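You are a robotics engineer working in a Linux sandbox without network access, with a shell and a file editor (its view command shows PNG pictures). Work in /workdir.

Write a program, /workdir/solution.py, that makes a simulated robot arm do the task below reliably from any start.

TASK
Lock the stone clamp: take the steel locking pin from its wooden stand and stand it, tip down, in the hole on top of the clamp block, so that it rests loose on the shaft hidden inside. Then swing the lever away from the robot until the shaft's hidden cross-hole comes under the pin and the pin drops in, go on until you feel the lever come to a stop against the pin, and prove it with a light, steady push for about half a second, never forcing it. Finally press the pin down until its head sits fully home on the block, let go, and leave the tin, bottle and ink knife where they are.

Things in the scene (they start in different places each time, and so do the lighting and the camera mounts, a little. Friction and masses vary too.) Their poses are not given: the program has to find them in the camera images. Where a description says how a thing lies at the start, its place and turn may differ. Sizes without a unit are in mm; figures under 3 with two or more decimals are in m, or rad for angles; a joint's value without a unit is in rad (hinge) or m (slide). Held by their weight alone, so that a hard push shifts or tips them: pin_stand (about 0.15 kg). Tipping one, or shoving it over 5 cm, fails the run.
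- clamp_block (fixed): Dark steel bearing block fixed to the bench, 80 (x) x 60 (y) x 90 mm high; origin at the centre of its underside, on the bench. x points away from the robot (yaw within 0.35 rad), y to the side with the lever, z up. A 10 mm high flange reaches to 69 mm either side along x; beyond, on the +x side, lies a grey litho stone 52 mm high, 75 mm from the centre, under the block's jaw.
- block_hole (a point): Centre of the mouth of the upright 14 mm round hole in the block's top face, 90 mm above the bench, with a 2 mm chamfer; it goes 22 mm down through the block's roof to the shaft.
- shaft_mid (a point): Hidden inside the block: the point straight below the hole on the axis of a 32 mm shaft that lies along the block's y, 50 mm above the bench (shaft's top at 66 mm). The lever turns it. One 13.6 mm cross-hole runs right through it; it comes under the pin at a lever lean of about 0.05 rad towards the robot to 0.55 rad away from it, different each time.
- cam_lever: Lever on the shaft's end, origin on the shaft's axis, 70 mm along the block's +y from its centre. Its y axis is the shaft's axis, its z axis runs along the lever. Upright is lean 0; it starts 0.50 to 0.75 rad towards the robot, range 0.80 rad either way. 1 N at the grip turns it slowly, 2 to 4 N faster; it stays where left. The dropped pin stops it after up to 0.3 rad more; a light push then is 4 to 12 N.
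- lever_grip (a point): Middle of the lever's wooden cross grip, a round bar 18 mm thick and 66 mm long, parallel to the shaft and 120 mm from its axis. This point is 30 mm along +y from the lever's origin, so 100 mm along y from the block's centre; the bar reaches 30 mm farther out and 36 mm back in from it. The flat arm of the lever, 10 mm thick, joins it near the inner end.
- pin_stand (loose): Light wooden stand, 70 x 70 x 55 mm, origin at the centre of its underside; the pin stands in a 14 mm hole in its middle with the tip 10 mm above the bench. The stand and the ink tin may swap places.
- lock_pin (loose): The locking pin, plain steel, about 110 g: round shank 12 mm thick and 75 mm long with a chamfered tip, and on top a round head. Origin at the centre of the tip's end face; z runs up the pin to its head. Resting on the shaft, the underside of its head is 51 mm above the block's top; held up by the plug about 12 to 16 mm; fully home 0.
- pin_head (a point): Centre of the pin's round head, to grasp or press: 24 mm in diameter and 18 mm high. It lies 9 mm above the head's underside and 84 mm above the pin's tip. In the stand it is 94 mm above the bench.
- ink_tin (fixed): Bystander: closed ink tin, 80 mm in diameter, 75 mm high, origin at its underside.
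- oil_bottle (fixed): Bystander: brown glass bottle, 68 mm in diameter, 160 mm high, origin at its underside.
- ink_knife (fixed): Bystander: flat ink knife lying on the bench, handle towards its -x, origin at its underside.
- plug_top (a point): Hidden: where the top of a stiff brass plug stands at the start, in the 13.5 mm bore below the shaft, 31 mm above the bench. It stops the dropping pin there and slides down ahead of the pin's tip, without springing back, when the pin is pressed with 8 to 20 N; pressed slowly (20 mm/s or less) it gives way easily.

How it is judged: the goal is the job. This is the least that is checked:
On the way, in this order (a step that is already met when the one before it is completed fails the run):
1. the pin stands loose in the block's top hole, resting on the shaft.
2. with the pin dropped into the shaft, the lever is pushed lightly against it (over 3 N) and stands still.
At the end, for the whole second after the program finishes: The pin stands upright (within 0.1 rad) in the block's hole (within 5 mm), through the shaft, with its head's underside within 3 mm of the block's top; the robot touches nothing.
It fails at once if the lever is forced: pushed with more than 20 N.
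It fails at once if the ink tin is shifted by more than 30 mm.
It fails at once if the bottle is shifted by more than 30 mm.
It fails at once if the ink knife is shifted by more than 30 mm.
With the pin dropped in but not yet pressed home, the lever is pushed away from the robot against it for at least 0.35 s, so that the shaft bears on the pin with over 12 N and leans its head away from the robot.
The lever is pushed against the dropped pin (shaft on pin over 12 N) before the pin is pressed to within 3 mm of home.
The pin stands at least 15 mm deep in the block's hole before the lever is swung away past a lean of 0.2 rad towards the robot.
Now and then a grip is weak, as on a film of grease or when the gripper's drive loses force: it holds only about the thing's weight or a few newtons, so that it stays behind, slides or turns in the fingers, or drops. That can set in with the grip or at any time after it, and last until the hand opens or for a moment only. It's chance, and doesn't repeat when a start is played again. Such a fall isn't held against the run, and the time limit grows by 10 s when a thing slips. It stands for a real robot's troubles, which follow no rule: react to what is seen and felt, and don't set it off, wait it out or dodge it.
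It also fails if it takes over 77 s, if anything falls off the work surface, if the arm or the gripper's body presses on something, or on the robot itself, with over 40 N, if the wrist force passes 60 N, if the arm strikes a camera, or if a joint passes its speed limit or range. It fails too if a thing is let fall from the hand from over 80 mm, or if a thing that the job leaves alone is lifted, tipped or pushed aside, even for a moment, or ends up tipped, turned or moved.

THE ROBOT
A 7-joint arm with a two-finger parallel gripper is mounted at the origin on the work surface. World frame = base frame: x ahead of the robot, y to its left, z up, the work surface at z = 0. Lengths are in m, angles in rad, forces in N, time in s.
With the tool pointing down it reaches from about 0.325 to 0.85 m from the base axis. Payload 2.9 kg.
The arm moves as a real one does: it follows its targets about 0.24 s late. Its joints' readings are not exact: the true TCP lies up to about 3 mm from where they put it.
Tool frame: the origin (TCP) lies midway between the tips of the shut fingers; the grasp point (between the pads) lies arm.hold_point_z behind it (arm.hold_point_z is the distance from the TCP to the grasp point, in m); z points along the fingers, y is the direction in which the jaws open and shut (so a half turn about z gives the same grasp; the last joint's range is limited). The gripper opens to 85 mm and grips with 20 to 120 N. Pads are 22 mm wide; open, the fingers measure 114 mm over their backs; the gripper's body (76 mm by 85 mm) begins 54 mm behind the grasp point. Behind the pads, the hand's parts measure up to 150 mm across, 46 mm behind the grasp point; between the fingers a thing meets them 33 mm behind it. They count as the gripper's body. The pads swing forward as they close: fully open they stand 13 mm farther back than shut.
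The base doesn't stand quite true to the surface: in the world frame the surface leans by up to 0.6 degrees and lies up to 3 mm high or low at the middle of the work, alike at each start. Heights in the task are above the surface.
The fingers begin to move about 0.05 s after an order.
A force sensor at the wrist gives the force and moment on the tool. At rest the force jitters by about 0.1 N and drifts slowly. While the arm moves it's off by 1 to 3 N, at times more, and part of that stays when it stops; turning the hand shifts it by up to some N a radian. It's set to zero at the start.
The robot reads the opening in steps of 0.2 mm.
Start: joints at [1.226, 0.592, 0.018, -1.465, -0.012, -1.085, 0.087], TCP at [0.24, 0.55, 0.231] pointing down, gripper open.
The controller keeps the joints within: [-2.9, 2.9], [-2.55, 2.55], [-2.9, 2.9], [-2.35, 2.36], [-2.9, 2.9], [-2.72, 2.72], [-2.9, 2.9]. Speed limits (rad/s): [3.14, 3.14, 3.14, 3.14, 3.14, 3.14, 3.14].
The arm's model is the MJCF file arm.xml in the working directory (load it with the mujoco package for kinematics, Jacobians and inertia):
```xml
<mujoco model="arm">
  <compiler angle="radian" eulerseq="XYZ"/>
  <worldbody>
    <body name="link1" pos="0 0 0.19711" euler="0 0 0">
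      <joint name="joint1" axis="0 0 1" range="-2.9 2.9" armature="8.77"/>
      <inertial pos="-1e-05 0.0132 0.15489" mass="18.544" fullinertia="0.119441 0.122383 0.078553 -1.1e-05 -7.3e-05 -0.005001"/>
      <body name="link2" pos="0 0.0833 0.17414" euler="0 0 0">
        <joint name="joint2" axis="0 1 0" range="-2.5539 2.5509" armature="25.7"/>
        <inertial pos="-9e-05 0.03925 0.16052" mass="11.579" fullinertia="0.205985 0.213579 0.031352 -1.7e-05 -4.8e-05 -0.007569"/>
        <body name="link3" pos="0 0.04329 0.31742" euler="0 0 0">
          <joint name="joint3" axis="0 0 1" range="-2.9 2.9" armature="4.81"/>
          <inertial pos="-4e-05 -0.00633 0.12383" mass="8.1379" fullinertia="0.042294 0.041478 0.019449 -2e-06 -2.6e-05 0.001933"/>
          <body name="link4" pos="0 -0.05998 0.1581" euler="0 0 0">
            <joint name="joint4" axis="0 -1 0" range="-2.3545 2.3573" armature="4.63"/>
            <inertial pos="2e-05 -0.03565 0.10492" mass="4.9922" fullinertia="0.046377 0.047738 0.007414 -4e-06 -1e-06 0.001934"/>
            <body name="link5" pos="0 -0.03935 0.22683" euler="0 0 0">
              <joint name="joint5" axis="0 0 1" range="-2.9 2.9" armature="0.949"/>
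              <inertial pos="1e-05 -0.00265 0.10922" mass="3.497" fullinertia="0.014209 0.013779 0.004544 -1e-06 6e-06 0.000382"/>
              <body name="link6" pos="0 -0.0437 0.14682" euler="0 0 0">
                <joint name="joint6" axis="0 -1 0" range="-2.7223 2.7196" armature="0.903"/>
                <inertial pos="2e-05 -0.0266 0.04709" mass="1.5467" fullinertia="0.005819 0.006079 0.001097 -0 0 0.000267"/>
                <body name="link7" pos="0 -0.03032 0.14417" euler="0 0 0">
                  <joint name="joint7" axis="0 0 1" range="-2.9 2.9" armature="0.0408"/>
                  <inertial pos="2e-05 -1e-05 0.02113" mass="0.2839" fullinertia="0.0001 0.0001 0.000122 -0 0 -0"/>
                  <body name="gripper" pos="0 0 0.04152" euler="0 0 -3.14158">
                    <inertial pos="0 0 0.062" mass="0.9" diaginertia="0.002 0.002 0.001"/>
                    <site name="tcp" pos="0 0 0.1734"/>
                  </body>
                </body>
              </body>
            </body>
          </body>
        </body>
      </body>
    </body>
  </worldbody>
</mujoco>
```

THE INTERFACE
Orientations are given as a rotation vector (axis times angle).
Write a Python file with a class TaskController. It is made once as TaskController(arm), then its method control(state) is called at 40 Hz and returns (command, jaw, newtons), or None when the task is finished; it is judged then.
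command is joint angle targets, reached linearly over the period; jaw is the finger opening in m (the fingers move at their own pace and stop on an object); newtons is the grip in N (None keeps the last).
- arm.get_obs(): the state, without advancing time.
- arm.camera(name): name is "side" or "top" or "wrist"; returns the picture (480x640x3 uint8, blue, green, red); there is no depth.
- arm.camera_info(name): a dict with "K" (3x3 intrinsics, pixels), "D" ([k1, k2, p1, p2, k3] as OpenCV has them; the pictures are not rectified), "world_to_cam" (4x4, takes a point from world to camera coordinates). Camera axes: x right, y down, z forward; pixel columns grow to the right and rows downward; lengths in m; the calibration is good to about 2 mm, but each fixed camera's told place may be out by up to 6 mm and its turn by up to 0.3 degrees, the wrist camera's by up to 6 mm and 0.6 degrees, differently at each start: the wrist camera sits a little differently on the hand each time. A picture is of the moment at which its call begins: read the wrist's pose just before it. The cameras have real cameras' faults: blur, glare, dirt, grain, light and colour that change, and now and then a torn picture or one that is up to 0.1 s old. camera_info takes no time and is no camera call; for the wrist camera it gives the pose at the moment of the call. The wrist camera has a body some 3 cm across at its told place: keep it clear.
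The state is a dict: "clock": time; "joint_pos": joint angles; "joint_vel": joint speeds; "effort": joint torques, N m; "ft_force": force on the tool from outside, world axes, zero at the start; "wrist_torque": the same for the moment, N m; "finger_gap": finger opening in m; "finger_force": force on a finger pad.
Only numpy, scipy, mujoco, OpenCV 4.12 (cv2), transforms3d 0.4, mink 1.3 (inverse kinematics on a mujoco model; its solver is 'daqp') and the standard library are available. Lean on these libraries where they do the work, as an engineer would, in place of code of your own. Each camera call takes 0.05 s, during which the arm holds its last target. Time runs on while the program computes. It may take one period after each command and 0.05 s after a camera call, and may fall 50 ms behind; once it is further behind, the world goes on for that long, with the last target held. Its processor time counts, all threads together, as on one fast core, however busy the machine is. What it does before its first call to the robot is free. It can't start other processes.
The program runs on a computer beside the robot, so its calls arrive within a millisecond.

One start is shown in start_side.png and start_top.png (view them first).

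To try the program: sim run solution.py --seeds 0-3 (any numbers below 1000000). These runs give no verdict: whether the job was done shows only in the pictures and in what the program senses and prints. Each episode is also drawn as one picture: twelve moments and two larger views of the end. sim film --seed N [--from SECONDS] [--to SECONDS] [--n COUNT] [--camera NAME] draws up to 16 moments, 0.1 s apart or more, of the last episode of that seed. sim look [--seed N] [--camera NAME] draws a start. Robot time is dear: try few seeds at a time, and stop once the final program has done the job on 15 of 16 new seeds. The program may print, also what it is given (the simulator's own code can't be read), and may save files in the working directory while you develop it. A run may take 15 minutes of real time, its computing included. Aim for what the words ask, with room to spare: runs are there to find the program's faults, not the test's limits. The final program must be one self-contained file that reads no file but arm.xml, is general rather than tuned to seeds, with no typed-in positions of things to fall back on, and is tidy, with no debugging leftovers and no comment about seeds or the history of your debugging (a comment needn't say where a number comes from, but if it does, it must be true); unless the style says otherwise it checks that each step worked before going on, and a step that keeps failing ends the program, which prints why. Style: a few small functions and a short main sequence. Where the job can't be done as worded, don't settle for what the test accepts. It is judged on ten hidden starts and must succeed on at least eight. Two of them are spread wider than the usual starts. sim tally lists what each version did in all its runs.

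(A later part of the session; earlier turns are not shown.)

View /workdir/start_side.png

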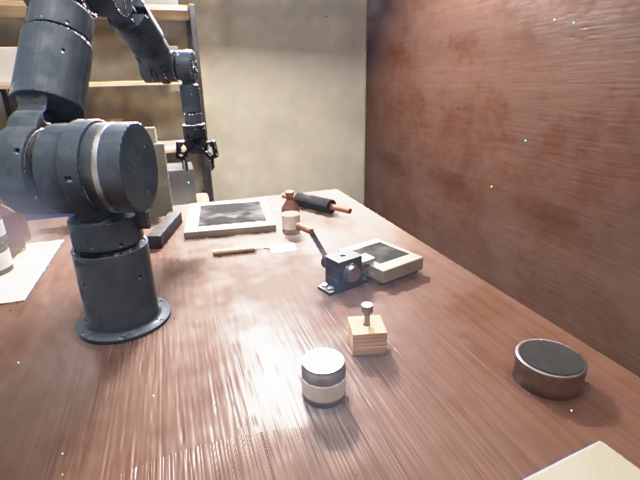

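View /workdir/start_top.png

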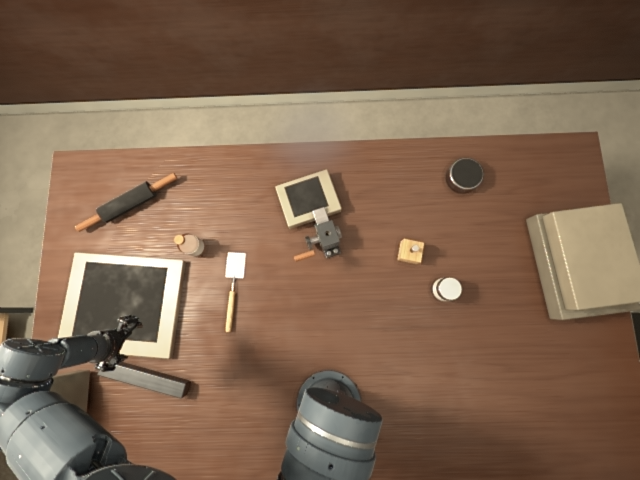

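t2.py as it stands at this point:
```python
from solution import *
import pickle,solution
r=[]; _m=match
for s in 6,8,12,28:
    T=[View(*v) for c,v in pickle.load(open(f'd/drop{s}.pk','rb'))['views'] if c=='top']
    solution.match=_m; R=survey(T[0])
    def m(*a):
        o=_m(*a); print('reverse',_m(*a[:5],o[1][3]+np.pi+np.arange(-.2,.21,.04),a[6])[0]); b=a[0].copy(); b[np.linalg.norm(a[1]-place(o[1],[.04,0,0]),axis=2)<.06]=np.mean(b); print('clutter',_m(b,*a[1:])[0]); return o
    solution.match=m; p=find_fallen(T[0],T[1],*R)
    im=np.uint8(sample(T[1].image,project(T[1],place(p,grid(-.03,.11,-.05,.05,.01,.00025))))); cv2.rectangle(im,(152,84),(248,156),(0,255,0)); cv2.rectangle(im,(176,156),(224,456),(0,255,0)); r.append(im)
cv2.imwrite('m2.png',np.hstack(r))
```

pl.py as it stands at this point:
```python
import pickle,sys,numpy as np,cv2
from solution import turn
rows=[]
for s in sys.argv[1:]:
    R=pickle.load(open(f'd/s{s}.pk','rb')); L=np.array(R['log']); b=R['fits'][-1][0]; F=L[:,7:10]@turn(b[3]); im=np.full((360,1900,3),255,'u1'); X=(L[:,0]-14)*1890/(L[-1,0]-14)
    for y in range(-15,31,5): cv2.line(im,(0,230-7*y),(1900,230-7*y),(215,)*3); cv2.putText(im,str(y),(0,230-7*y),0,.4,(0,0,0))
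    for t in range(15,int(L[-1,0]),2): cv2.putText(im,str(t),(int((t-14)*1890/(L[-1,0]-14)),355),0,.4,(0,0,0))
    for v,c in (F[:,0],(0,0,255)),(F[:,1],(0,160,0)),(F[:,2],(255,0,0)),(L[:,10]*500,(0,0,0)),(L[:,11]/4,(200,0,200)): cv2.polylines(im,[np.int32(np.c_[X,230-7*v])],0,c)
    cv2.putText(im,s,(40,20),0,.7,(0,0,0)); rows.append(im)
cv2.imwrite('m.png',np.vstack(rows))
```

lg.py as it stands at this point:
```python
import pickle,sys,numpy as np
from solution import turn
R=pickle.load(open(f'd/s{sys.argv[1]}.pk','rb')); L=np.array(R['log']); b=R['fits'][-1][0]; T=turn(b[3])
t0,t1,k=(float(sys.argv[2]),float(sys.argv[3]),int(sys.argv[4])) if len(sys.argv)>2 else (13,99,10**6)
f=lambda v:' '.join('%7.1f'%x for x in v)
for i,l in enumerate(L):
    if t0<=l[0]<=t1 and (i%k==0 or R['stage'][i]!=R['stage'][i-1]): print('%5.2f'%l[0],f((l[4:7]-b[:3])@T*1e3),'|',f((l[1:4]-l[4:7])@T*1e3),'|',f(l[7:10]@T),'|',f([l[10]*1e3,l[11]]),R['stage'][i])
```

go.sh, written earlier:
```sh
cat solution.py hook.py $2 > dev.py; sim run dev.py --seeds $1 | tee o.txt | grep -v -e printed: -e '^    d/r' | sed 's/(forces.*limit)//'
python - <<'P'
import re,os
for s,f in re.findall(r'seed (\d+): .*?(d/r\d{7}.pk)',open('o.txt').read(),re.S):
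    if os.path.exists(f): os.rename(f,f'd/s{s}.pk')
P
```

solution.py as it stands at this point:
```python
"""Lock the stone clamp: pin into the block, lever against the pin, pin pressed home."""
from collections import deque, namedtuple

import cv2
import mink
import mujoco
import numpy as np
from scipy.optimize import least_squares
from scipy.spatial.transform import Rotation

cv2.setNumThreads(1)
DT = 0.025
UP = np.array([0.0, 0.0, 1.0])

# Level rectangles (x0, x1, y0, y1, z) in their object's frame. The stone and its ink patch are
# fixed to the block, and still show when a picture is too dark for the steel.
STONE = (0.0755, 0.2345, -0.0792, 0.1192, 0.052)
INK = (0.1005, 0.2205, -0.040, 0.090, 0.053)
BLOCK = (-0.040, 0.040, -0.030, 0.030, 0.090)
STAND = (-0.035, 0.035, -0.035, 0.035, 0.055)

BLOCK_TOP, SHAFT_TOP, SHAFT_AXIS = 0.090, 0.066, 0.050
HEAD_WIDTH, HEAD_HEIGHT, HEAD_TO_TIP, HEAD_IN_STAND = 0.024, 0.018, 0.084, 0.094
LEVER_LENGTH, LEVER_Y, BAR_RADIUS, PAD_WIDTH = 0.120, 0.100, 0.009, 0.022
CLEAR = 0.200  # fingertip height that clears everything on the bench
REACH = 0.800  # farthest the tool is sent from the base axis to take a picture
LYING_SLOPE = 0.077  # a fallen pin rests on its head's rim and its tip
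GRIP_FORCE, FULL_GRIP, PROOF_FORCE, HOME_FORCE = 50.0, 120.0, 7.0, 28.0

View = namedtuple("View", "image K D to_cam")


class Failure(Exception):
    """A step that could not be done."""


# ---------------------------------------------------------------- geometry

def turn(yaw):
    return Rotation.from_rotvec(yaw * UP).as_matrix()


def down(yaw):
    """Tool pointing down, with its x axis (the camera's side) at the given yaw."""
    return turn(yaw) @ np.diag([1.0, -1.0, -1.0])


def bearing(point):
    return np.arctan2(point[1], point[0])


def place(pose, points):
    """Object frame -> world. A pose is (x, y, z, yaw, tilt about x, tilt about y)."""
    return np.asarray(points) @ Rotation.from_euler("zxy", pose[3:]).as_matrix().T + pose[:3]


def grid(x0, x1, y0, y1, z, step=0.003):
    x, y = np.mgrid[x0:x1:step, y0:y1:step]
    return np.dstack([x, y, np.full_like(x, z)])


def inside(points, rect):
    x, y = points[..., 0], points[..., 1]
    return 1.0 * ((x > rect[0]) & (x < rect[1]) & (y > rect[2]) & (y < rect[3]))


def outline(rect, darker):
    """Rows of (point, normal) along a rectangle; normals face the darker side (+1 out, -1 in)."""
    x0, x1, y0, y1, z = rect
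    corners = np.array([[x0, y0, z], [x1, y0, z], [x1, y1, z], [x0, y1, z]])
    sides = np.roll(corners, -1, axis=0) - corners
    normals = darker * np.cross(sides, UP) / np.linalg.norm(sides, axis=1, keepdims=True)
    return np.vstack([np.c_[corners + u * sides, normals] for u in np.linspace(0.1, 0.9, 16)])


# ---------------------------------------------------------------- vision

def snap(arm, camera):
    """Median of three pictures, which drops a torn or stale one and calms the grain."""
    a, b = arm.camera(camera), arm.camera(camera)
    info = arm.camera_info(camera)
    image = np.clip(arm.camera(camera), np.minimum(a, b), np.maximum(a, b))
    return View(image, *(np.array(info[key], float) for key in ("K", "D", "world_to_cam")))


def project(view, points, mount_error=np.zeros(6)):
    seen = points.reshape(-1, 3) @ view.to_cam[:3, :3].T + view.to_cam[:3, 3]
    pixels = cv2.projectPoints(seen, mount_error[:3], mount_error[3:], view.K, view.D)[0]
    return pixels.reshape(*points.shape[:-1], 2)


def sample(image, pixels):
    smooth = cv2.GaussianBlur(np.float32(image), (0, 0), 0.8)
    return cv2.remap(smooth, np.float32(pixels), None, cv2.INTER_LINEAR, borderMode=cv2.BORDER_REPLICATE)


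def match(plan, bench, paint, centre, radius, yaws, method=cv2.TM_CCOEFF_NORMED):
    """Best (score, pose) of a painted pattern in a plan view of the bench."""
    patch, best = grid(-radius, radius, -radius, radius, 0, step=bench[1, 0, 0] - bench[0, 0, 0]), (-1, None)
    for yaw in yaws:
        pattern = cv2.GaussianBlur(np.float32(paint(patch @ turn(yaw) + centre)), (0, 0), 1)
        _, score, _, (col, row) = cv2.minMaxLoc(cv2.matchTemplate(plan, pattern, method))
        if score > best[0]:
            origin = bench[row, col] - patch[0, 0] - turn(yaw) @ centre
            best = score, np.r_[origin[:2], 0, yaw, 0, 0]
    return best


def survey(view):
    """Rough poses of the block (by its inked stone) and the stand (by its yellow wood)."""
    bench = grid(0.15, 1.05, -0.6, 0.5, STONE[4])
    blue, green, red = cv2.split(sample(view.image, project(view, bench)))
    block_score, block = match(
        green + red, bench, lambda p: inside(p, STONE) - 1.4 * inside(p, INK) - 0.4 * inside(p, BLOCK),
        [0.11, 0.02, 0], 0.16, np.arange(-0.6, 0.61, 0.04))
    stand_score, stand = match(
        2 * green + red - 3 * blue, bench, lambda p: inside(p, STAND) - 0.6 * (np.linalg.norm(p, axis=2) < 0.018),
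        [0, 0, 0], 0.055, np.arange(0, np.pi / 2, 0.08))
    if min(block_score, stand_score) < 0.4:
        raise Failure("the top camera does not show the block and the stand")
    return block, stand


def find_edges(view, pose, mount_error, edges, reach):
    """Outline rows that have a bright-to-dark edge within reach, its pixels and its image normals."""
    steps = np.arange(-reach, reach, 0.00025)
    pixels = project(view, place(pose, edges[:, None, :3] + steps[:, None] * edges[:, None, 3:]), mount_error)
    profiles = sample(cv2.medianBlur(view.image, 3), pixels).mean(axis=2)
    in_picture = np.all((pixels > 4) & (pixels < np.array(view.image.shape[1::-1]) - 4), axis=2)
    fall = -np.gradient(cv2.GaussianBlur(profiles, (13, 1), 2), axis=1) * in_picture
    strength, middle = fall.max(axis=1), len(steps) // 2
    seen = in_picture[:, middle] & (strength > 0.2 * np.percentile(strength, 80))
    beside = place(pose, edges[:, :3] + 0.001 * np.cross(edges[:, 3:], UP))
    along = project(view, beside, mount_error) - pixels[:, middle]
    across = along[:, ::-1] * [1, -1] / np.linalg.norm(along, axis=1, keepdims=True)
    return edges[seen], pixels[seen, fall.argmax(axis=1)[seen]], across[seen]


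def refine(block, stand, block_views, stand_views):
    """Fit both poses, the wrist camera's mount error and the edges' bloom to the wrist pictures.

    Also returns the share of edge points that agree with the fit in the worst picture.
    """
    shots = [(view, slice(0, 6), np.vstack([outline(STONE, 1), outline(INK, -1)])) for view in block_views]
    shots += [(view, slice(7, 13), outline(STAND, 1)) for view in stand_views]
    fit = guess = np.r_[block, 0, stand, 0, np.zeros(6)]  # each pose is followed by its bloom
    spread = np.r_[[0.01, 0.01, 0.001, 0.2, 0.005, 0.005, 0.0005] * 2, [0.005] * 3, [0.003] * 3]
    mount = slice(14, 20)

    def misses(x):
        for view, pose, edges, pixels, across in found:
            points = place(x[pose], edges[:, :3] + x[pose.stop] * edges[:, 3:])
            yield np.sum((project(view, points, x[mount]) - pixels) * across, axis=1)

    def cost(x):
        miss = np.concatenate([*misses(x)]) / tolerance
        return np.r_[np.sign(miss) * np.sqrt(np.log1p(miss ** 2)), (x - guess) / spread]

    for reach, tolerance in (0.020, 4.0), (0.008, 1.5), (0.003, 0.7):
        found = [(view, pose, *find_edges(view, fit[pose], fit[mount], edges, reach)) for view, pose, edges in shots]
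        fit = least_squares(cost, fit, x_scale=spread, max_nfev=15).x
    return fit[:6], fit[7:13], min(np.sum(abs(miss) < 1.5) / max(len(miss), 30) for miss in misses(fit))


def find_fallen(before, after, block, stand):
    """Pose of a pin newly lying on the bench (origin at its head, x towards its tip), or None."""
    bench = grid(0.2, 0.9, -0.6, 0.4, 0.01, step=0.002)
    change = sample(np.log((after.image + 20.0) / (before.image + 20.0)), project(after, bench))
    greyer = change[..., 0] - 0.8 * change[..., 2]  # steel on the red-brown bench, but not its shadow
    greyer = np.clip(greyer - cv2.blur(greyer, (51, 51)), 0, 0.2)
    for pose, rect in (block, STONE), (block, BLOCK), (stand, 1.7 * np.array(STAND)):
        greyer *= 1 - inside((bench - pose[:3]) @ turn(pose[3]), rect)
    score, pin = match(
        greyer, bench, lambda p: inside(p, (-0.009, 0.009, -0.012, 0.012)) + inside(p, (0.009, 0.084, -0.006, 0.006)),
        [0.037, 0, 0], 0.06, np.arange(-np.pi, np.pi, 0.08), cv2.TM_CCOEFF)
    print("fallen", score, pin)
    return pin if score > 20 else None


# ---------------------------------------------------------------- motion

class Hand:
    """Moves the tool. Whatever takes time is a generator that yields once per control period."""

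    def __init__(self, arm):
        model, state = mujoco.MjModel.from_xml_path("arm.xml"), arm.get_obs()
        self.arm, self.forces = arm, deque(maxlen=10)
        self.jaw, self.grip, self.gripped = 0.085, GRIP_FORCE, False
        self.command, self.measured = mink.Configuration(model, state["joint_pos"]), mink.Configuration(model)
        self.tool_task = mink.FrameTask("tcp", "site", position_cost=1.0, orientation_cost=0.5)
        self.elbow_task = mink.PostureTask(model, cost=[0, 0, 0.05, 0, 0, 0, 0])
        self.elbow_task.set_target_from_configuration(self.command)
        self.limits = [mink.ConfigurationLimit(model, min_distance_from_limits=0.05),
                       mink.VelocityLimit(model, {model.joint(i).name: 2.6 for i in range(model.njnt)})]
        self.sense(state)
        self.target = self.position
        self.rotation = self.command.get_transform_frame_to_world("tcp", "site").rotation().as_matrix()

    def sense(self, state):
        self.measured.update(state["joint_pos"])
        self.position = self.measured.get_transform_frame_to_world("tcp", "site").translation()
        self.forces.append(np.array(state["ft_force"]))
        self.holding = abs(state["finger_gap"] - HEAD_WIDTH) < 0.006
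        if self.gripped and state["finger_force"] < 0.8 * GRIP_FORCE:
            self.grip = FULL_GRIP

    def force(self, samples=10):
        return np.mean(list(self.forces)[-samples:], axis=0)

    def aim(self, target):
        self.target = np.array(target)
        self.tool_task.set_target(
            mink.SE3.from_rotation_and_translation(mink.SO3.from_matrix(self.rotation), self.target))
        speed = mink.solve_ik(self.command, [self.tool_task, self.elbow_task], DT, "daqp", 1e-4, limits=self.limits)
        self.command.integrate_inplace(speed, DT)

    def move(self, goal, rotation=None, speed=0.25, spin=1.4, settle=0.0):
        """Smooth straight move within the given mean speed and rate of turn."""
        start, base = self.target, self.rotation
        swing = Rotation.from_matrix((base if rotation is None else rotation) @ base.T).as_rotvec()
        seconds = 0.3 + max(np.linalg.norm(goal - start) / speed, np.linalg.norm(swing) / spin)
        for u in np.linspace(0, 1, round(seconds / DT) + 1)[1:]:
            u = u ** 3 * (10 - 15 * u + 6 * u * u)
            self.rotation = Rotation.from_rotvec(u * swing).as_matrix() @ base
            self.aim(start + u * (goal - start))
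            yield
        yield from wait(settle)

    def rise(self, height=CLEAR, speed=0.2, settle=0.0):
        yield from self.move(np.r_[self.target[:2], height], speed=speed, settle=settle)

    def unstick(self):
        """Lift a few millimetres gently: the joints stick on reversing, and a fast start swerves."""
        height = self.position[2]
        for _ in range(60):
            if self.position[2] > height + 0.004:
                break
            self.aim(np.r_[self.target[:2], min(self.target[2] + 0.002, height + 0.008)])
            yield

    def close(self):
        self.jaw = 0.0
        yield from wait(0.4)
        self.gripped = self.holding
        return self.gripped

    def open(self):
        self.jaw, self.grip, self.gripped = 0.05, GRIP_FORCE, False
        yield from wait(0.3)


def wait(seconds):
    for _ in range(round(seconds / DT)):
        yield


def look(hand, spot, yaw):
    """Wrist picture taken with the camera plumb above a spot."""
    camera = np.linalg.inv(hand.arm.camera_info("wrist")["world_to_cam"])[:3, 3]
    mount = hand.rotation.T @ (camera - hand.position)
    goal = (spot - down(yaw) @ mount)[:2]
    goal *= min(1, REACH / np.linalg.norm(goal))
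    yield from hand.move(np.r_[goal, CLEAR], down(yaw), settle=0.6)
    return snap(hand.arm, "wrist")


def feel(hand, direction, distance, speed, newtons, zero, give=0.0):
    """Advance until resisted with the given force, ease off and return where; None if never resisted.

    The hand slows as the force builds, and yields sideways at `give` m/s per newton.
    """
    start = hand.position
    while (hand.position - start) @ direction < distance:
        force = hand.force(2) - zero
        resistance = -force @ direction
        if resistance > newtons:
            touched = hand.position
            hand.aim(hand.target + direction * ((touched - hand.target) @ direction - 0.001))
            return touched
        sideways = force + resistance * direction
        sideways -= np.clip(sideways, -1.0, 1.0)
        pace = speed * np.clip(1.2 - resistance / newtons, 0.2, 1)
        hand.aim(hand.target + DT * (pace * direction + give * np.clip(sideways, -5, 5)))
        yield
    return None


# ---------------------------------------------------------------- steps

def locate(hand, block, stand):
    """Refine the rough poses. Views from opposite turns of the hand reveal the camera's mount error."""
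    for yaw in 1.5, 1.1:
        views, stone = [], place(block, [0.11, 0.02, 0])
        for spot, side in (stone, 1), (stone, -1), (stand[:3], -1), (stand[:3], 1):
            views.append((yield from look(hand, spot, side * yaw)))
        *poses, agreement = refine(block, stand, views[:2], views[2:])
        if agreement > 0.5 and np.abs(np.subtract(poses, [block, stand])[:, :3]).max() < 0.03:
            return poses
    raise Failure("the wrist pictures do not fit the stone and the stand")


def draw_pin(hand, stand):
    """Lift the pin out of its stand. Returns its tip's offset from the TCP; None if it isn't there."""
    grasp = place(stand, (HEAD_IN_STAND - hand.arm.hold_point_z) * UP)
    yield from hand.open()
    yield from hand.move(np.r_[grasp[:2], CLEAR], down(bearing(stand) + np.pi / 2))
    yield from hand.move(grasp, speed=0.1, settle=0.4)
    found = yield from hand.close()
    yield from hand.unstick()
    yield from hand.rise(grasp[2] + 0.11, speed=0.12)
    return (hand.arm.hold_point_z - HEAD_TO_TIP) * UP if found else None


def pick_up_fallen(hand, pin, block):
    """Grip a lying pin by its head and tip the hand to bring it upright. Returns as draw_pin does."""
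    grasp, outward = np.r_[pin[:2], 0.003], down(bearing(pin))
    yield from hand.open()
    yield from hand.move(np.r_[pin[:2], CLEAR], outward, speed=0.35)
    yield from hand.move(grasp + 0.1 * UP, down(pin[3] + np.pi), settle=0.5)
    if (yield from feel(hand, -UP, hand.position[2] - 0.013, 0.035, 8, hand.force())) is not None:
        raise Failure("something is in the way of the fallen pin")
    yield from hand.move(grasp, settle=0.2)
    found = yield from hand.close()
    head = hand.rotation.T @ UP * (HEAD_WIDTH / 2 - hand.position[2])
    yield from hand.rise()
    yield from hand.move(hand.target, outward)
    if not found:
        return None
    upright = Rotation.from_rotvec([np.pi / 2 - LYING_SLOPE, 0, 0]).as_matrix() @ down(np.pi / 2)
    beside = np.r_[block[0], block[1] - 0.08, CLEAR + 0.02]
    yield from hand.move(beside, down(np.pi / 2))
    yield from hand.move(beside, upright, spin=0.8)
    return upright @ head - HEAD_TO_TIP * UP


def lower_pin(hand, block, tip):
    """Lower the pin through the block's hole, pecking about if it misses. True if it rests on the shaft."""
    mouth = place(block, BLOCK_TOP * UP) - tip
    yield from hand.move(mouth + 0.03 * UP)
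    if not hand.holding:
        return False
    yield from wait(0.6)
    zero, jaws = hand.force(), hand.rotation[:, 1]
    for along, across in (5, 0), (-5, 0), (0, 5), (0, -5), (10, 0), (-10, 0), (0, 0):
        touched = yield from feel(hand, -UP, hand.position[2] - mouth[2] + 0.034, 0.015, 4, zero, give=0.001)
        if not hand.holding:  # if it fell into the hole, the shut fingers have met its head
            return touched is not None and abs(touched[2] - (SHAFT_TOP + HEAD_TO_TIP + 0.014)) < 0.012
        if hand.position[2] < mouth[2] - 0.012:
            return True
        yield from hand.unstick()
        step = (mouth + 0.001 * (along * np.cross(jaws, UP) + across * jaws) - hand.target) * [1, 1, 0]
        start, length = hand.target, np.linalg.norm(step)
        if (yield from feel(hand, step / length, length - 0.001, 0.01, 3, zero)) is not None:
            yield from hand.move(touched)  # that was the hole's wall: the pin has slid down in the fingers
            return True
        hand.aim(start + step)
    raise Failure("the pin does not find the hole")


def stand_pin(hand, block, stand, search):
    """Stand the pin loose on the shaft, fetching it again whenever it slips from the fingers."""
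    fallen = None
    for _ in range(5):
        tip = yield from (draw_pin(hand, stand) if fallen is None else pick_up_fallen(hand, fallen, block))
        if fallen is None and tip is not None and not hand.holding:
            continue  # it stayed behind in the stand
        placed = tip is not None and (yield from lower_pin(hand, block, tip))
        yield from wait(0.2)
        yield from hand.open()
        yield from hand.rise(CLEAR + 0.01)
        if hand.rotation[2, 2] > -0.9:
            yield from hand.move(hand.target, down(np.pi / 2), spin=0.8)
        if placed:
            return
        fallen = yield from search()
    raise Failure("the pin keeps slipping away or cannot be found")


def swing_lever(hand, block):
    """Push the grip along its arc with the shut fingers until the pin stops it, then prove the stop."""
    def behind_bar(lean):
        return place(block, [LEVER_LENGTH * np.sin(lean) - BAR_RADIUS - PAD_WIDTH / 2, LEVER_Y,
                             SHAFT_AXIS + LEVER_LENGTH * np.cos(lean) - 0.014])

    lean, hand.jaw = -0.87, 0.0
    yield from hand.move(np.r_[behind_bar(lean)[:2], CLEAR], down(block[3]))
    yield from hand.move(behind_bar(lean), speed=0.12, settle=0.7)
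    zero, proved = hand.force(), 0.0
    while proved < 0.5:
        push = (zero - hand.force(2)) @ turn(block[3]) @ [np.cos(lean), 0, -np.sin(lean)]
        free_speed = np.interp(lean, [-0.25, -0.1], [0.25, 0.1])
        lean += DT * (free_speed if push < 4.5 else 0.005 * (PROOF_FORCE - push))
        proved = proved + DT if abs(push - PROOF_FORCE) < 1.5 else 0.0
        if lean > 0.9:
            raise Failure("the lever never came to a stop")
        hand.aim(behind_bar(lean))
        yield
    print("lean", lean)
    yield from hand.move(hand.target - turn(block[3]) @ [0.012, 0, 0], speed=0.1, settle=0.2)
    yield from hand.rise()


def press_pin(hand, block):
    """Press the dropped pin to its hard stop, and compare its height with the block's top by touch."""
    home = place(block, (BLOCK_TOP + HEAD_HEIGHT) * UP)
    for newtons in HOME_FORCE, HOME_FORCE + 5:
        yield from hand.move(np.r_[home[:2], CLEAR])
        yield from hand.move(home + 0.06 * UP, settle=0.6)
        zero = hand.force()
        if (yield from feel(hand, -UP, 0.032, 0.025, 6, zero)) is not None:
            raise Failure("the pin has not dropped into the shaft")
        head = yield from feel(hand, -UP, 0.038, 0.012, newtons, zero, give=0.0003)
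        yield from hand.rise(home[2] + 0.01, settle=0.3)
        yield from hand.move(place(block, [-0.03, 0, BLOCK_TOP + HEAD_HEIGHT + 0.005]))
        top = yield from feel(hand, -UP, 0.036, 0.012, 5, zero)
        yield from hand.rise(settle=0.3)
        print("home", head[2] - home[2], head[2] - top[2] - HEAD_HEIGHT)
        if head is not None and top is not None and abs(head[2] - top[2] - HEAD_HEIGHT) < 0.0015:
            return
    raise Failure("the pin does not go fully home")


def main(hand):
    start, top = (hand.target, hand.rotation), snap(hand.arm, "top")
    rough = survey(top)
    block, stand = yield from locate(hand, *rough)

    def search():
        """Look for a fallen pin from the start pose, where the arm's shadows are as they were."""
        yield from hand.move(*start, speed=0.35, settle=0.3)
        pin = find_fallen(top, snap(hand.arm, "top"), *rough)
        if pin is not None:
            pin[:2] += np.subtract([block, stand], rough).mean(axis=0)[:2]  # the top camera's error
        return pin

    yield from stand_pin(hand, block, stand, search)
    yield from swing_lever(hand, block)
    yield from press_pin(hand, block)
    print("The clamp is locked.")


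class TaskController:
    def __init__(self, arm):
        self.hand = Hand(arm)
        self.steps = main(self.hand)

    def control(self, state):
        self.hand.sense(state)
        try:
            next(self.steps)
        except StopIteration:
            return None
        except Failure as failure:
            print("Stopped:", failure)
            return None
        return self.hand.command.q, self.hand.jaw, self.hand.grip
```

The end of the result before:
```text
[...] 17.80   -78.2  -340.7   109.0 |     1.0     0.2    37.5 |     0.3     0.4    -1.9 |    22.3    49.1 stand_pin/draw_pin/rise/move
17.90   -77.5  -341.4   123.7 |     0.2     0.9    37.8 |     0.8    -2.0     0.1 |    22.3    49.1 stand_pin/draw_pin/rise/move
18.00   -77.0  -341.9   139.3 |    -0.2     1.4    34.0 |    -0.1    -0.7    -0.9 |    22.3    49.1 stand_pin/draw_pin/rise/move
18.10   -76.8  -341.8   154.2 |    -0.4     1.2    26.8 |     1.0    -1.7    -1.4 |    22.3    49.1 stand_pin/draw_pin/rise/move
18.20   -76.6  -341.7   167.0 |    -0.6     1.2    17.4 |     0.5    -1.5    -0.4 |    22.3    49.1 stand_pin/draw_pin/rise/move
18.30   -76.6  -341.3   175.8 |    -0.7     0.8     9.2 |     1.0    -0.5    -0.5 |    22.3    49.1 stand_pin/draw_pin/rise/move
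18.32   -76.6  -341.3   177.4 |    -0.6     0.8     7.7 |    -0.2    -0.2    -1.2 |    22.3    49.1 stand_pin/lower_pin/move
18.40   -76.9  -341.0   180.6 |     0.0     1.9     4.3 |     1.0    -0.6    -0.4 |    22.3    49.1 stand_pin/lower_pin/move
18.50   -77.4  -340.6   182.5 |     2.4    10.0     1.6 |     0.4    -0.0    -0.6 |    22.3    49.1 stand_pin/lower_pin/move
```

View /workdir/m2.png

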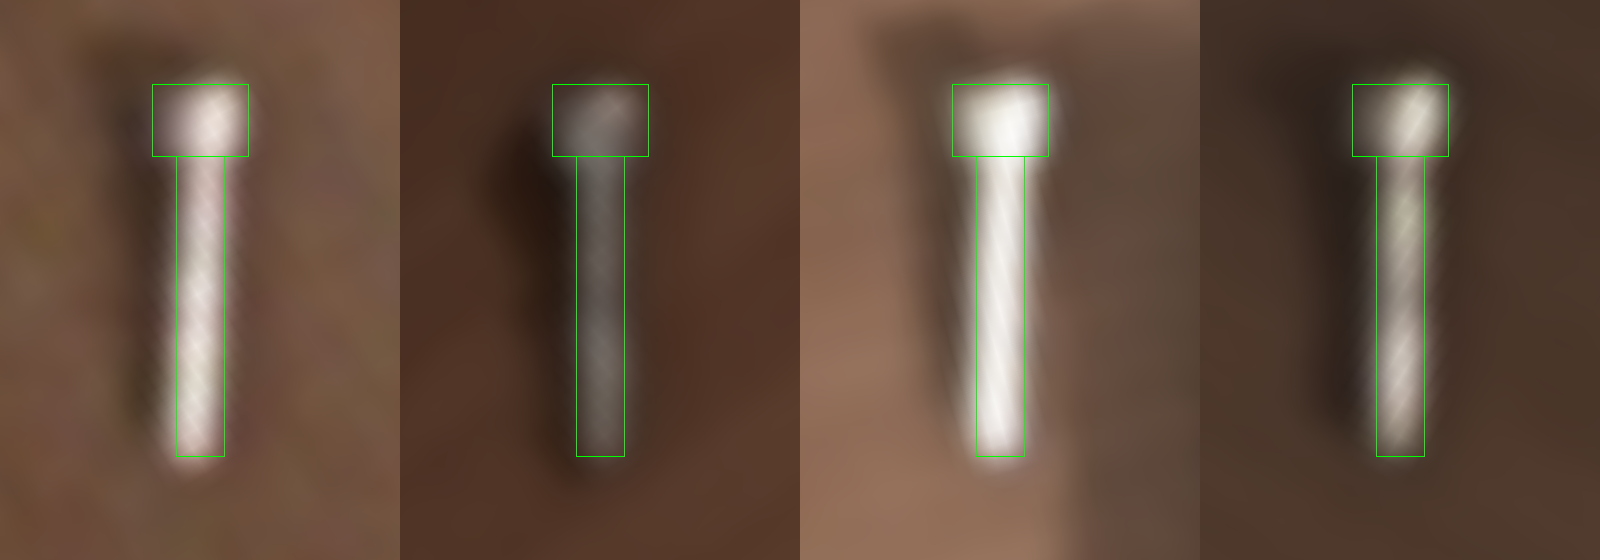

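```bash
cd /workdir; sed -i 's/score > 20 else/score > 32 else/; s/(51, 51)), 0, 0.2)/(51, 51)), 0, 0.3)/' solution.py; python t2.py; bash go.sh 6,8,12,28 drop.py; python pl.py 6 8 12 28
```

View /workdir/m.png

```text
reverse 68.50765228271484
clutter 18.206979751586914
fallen 71.40640258789062 [ 0.45013028 -0.18784486  0.          0.93840735  0.          0.        ]
reverse 67.6916732788086
clutter 6.136691570281982
fallen 74.5773696899414 [ 0.44080645 -0.04126815  0.         -0.66159265  0.          0.        ]
reverse 71.29267883300781
clutter 6.34240198135376
fallen 76.81723022460938 [ 0.48225877  0.00756892  0.         -0.26159265  0.          0.        ]
reverse 65.87994384765625
clutter 16.62757110595703
fallen 71.16632080078125 [ 0.47223452 -0.09097246  0.          0.53840735  0.          0.        ]
seed 6: ran (62.68 s, 0.43 s of it while the program computed)
  peaks : {'wrist_N': 13.9, 'joint_speed': 0.78}
    fit [552.9  47.8   0.3 -83.1  11.    3.5] [ 447.6 -285.2    0.1] 0.93
    fallen 71.85040283203125 [ 0.45458527 -0.18949712  0.          1.01840735  0.          0.        ]
    Stopped: the pin does not find the hole
seed 8: stopped at 77.00 s: out of time (77.0 s, 0.47 s of it while the program computed)
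  peaks : {'wrist_N': 34.32, 'joint_speed': 0.77}
    fit [601.6 191.3   0.1 199.9  10.2   5.5] [ 419.1 -365.7    0. ] 0.94
    fallen 74.53409576416016 [ 0.44280645 -0.04326815  0.         -0.66159265  0.          0.        ]
    lean 0.48552432457750744
seed 12: ran (67.21 s, 0.51 s of it while the program computed)
  peaks : {'wrist_N': 14.26, 'joint_speed': 0.77}
    fit [ 457.2  162.3    0.4 -227.     8.3   -3.8] [ 665.9 -196.5   -0.1] 0.8
    fallen 75.90898132324219 [ 0.49023978  0.01314092  0.         -0.42159265  0.          0.        ]
    Stopped: the pin does not find the hole
seed 28: stopped at 77.00 s: out of time (77.0 s, 0.54 s of it while the program computed)
  peaks : {'wrist_N': 34.98, 'joint_speed': 0.77}
    fit [ 577.5  197.2   -0.1 -326.    11.8    2.5] [ 513.5 -306.5   -0.1] 0.93
    fallen 70.64225006103516 [ 0.46881994 -0.08837326  0.          0.45840735  0.          0.        ]
    lean 0.4405494611419543
seed 6 drawn, picture: /workdir/pics/film_38_6.png
seed 8 drawn, picture: /workdir/pics/film_38_8.png
seed 12 drawn, picture: /workdir/pics/film_38_12.png
seed 28 drawn, picture: /workdir/pics/film_38_28.png
4 run
```

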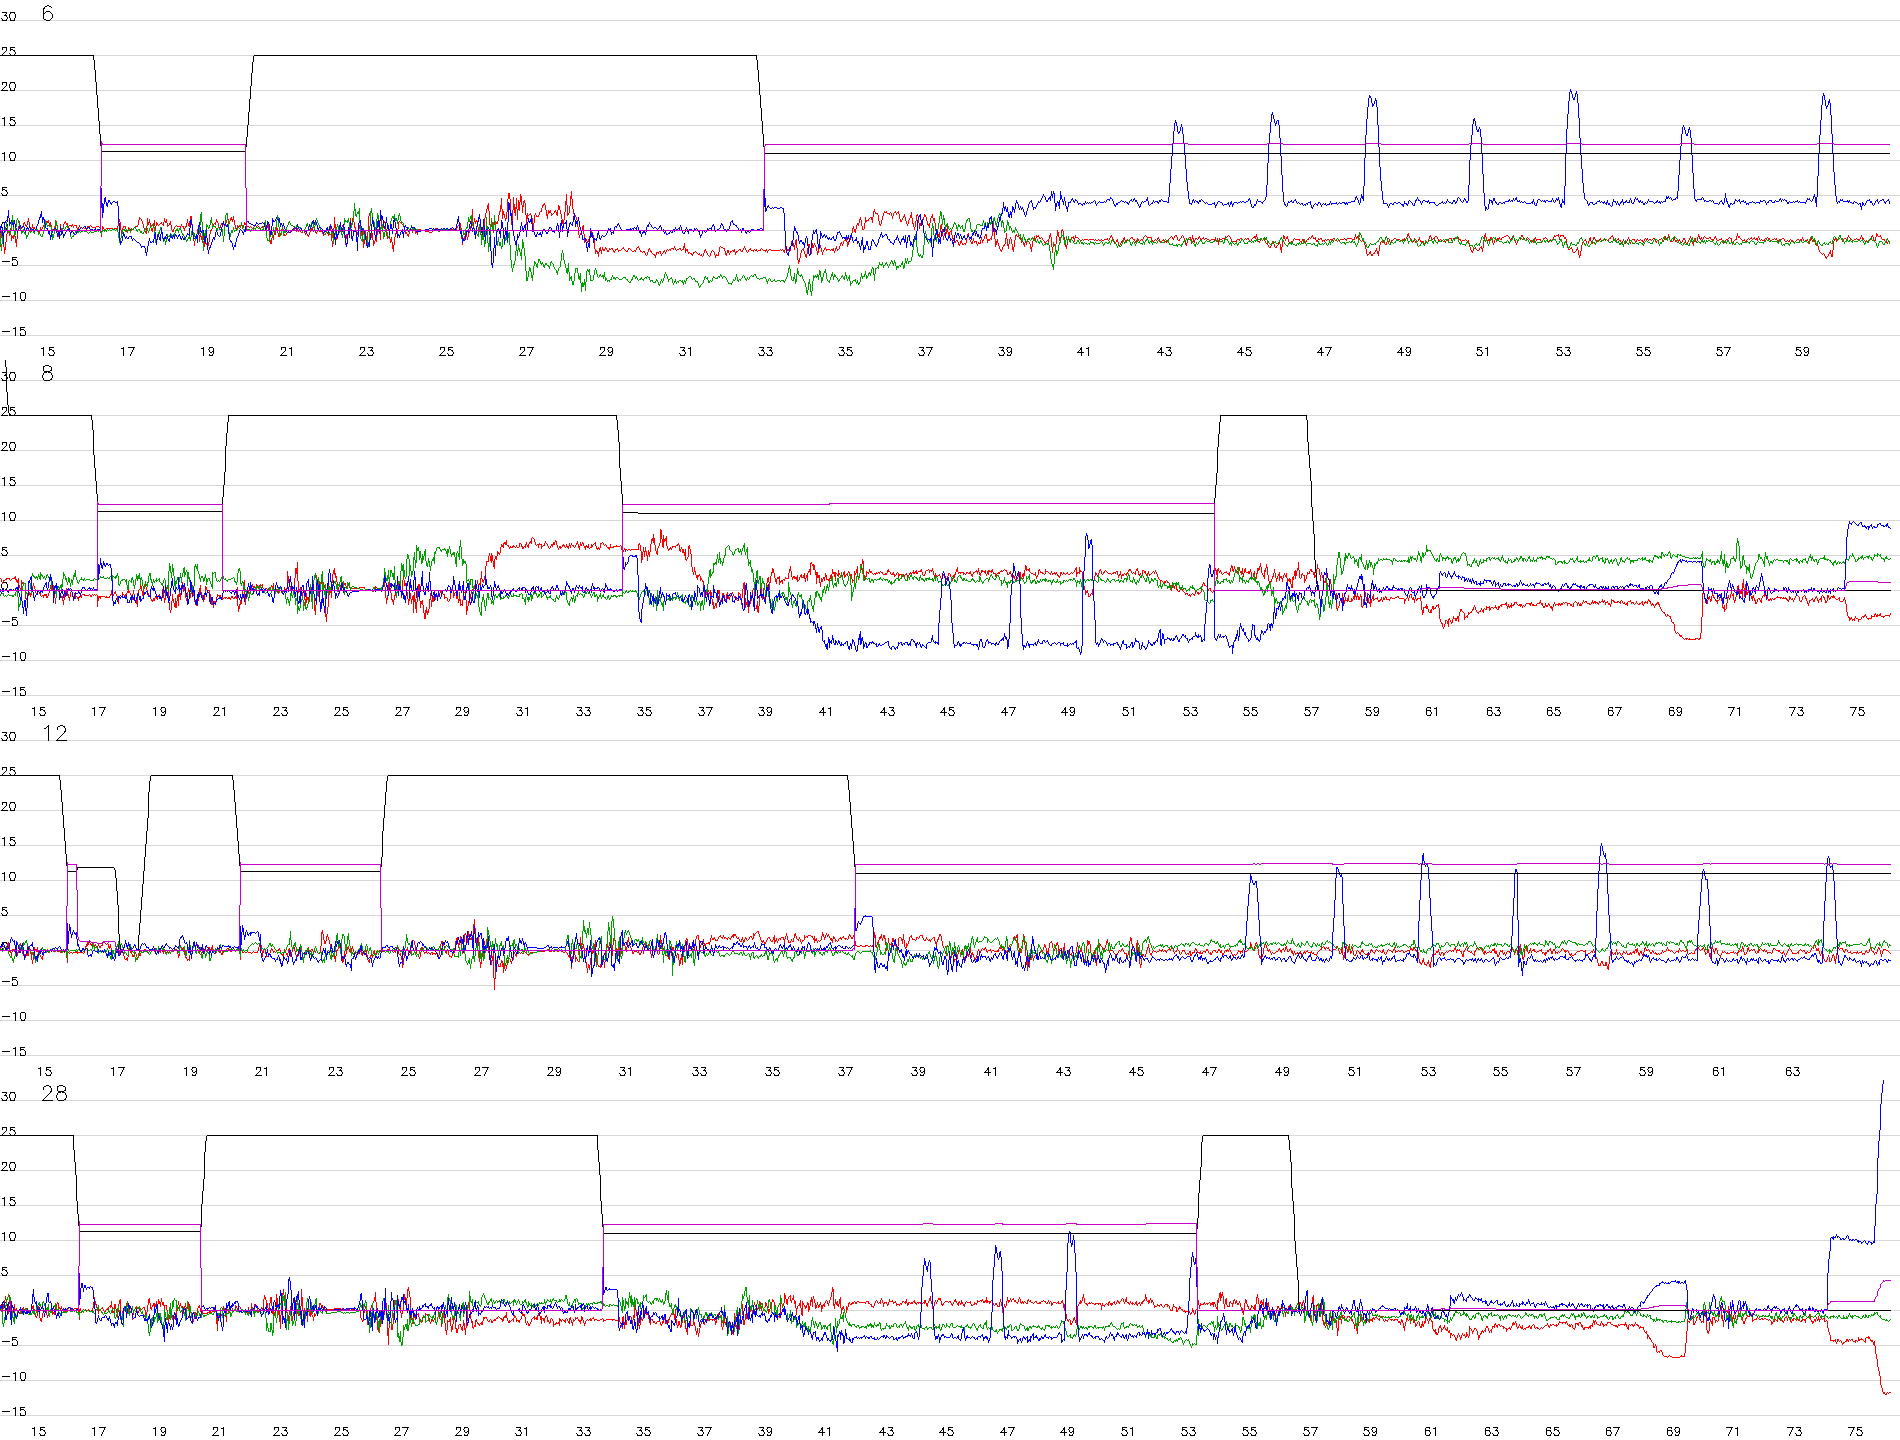

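```bash
cd /workdir; sim film --seed 6 --from 32.5 --to 54.5 --n 16 --camera wrist; cp $(ls -t pics/* | head -1) m2.png;  python lg.py 8 43 55 1000 ; python lg.py 28 43 55 1000; python lg.py 12 47 60 1000 | grep unstick;python lg.py 6 42 60 1000 | grep unstick
```

View /workdir/m2.png

View /workdir/pics/film_38_12.png

```text
picture: /workdir/pics/part_1_6.png
43.00     2.0     6.9   203.3 |     0.0     0.7    -0.3 |     2.4     1.5    -7.7 |    22.0    49.2 stand_pin/lower_pin/lower_pin/feel
45.02     2.3     7.6   177.3 |    -0.2    -0.0     3.0 |     1.8     1.2    -2.0 |    22.0    49.2 stand_pin/lower_pin/lower_pin/unstick
45.62     3.1     7.1   181.4 |    -1.1     0.3     3.9 |     2.4     1.9    -7.3 |    22.0    49.2 stand_pin/lower_pin/lower_pin/feel
47.35     0.2     2.0   177.4 |     0.8     0.7     3.0 |     2.6     1.1    -1.4 |    22.0    49.2 stand_pin/lower_pin/lower_pin/unstick
47.90     1.2     1.3   181.5 |    -0.1     1.6     3.8 |     2.9     1.7    -7.4 |    22.0    49.2 stand_pin/lower_pin/lower_pin/feel
49.75     1.8    13.4   177.5 |     1.2    -0.9     3.0 |     0.9     1.2     1.6 |    22.0    49.3 stand_pin/lower_pin/lower_pin/unstick
50.35     4.1    12.2   181.8 |    -0.9     0.1     3.7 |     2.5     1.5    -7.0 |    22.0    49.2 stand_pin/lower_pin/lower_pin/feel
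51.38     8.5     6.6   188.4 |    -1.6     0.0    -4.0 |     2.3     1.0    -8.2 |    22.0    49.2 stand_pin/lower_pin/lower_pin/feel
53.80     5.9     6.7   153.3 |    -0.4    -0.6     1.0 |     0.5    -1.6    -2.5 |    22.0    49.4 stand_pin/wait
54.00     5.9     6.8   153.1 |    -0.4    -0.7     1.2 |    -0.4    -1.4     1.9 |    22.0    49.5 stand_pin/open/wait
54.30     6.0     6.7   152.0 |    -0.5    -0.6     2.4 |     2.4     1.2    -6.8 |    50.0     0.0 stand_pin/rise/move
54.88     7.4     5.3   190.0 |    -1.9     0.8    19.8 |     3.2     1.2    -6.2 |    50.0     0.0 stand_pin/move
44.44    -2.0     7.1   176.9 |    -0.3     0.1     3.0 |     1.2    -2.4     2.4 |    22.0    49.1 stand_pin/lower_pin/lower_pin/unstick
45.07    -1.0     7.1   181.3 |    -1.1    -0.1     3.6 |     1.6    -2.9    -3.9 |    22.0    49.1 stand_pin/lower_pin/lower_pin/feel
46.79    -0.9     1.2   177.0 |     0.3     1.3     3.0 |     1.3    -2.7     3.2 |    22.0    49.1 stand_pin/lower_pin/lower_pin/unstick
47.37     0.1     1.1   181.4 |    -0.8     1.7     3.5 |     1.6    -2.1    -3.8 |    22.0    49.1 stand_pin/lower_pin/lower_pin/feel
49.22    -5.4    12.3   177.1 |     1.6    -0.3     3.0 |    -1.0    -3.4     4.4 |    22.0    49.2 stand_pin/lower_pin/lower_pin/unstick
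49.82    -2.9    12.2   181.3 |    -0.7    -0.3     3.8 |     1.2    -2.6    -3.5 |    22.0    49.1 stand_pin/lower_pin/lower_pin/feel
51.44     1.6     8.8   180.0 |     0.9     0.0    -4.6 |     1.0    -2.2    -4.0 |    22.0    49.1 stand_pin/lower_pin/lower_pin/feel
53.27     2.7     8.3   152.9 |    -0.3    -0.2     1.0 |    -0.4    -4.5     2.2 |    22.0    49.2 stand_pin/wait
53.47     2.7     8.5   152.8 |    -0.3    -0.3     1.2 |    -0.5    -4.9     6.6 |    22.0    49.3 stand_pin/open/wait
53.77     2.4     8.2   151.2 |    -0.0    -0.0     2.8 |     1.0    -2.1    -3.0 |    50.0     0.0 stand_pin/rise/move
54.34     4.3     8.1   189.4 |    -1.9     0.0    20.7 |     2.0    -2.9    -1.6 |    50.0     0.0 stand_pin/move
48.26    -1.9     7.8   173.2 |    -0.2    -0.2     3.0 |    -0.1     0.2     5.4 |    22.0    49.1 stand_pin/lower_pin/lower_pin/unstick
50.63    -1.7     1.6   173.3 |     0.7     1.1     3.0 |     0.1     0.8     3.7 |    22.0    49.1 stand_pin/lower_pin/lower_pin/unstick
52.98    -4.6    12.9   173.4 |     1.4    -0.4     3.0 |    -1.7     0.4     5.6 |    22.0    49.1 stand_pin/lower_pin/lower_pin/unstick
55.56     2.2     8.8   172.9 |     0.6    -0.1     3.0 |    -0.1     0.0     6.2 |    22.0    49.1 stand_pin/lower_pin/lower_pin/unstick
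57.88    -9.0     7.0   173.3 |     2.0    -0.5     3.0 |    -1.6    -0.0     7.4 |    22.0    49.2 stand_pin/lower_pin/lower_pin/unstick
43.36    -0.3     7.4   176.0 |     0.0     0.2     3.0 |    -0.9    -2.0     9.6 |    22.0    49.1 stand_pin/lower_pin/lower_pin/unstick
45.81    -0.4     1.6   176.0 |     0.5     1.0     3.0 |    -2.3    -1.7    11.2 |    22.0    49.2 stand_pin/lower_pin/lower_pin/unstick
48.23    -2.1    13.3   176.1 |     1.4    -0.8     3.0 |    -2.3    -1.8    12.1 |    22.0    49.2 stand_pin/lower_pin/lower_pin/unstick
50.86     3.7     8.8   175.9 |     1.0    -0.8     3.0 |    -2.6    -2.2    11.3 |    22.0    49.3 stand_pin/lower_pin/lower_pin/unstick
51.33     5.5     8.0   178.6 |    -0.8    -0.0     5.3 |    -1.6    -1.7     4.3 |    22.0    49.1 stand_pin/lower_pin/lower_pin/unstick
53.28    -7.1     7.8   176.1 |     1.8    -0.6     3.0 |    -1.5    -1.9    13.0 |    22.0    49.2 stand_pin/lower_pin/lower_pin/unstick
56.11    -0.3    -2.7   176.1 |     0.8     0.3     3.0 |    -1.4    -1.9     8.9 |    22.0    49.1 stand_pin/lower_pin/lower_pin/unstick
59.61    -2.0    18.5   176.2 |     0.9    -1.0     3.0 |    -3.1    -1.8    12.6 |    22.0    49.3 stand_pin/lower_pin/lower_pin/unstick
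```

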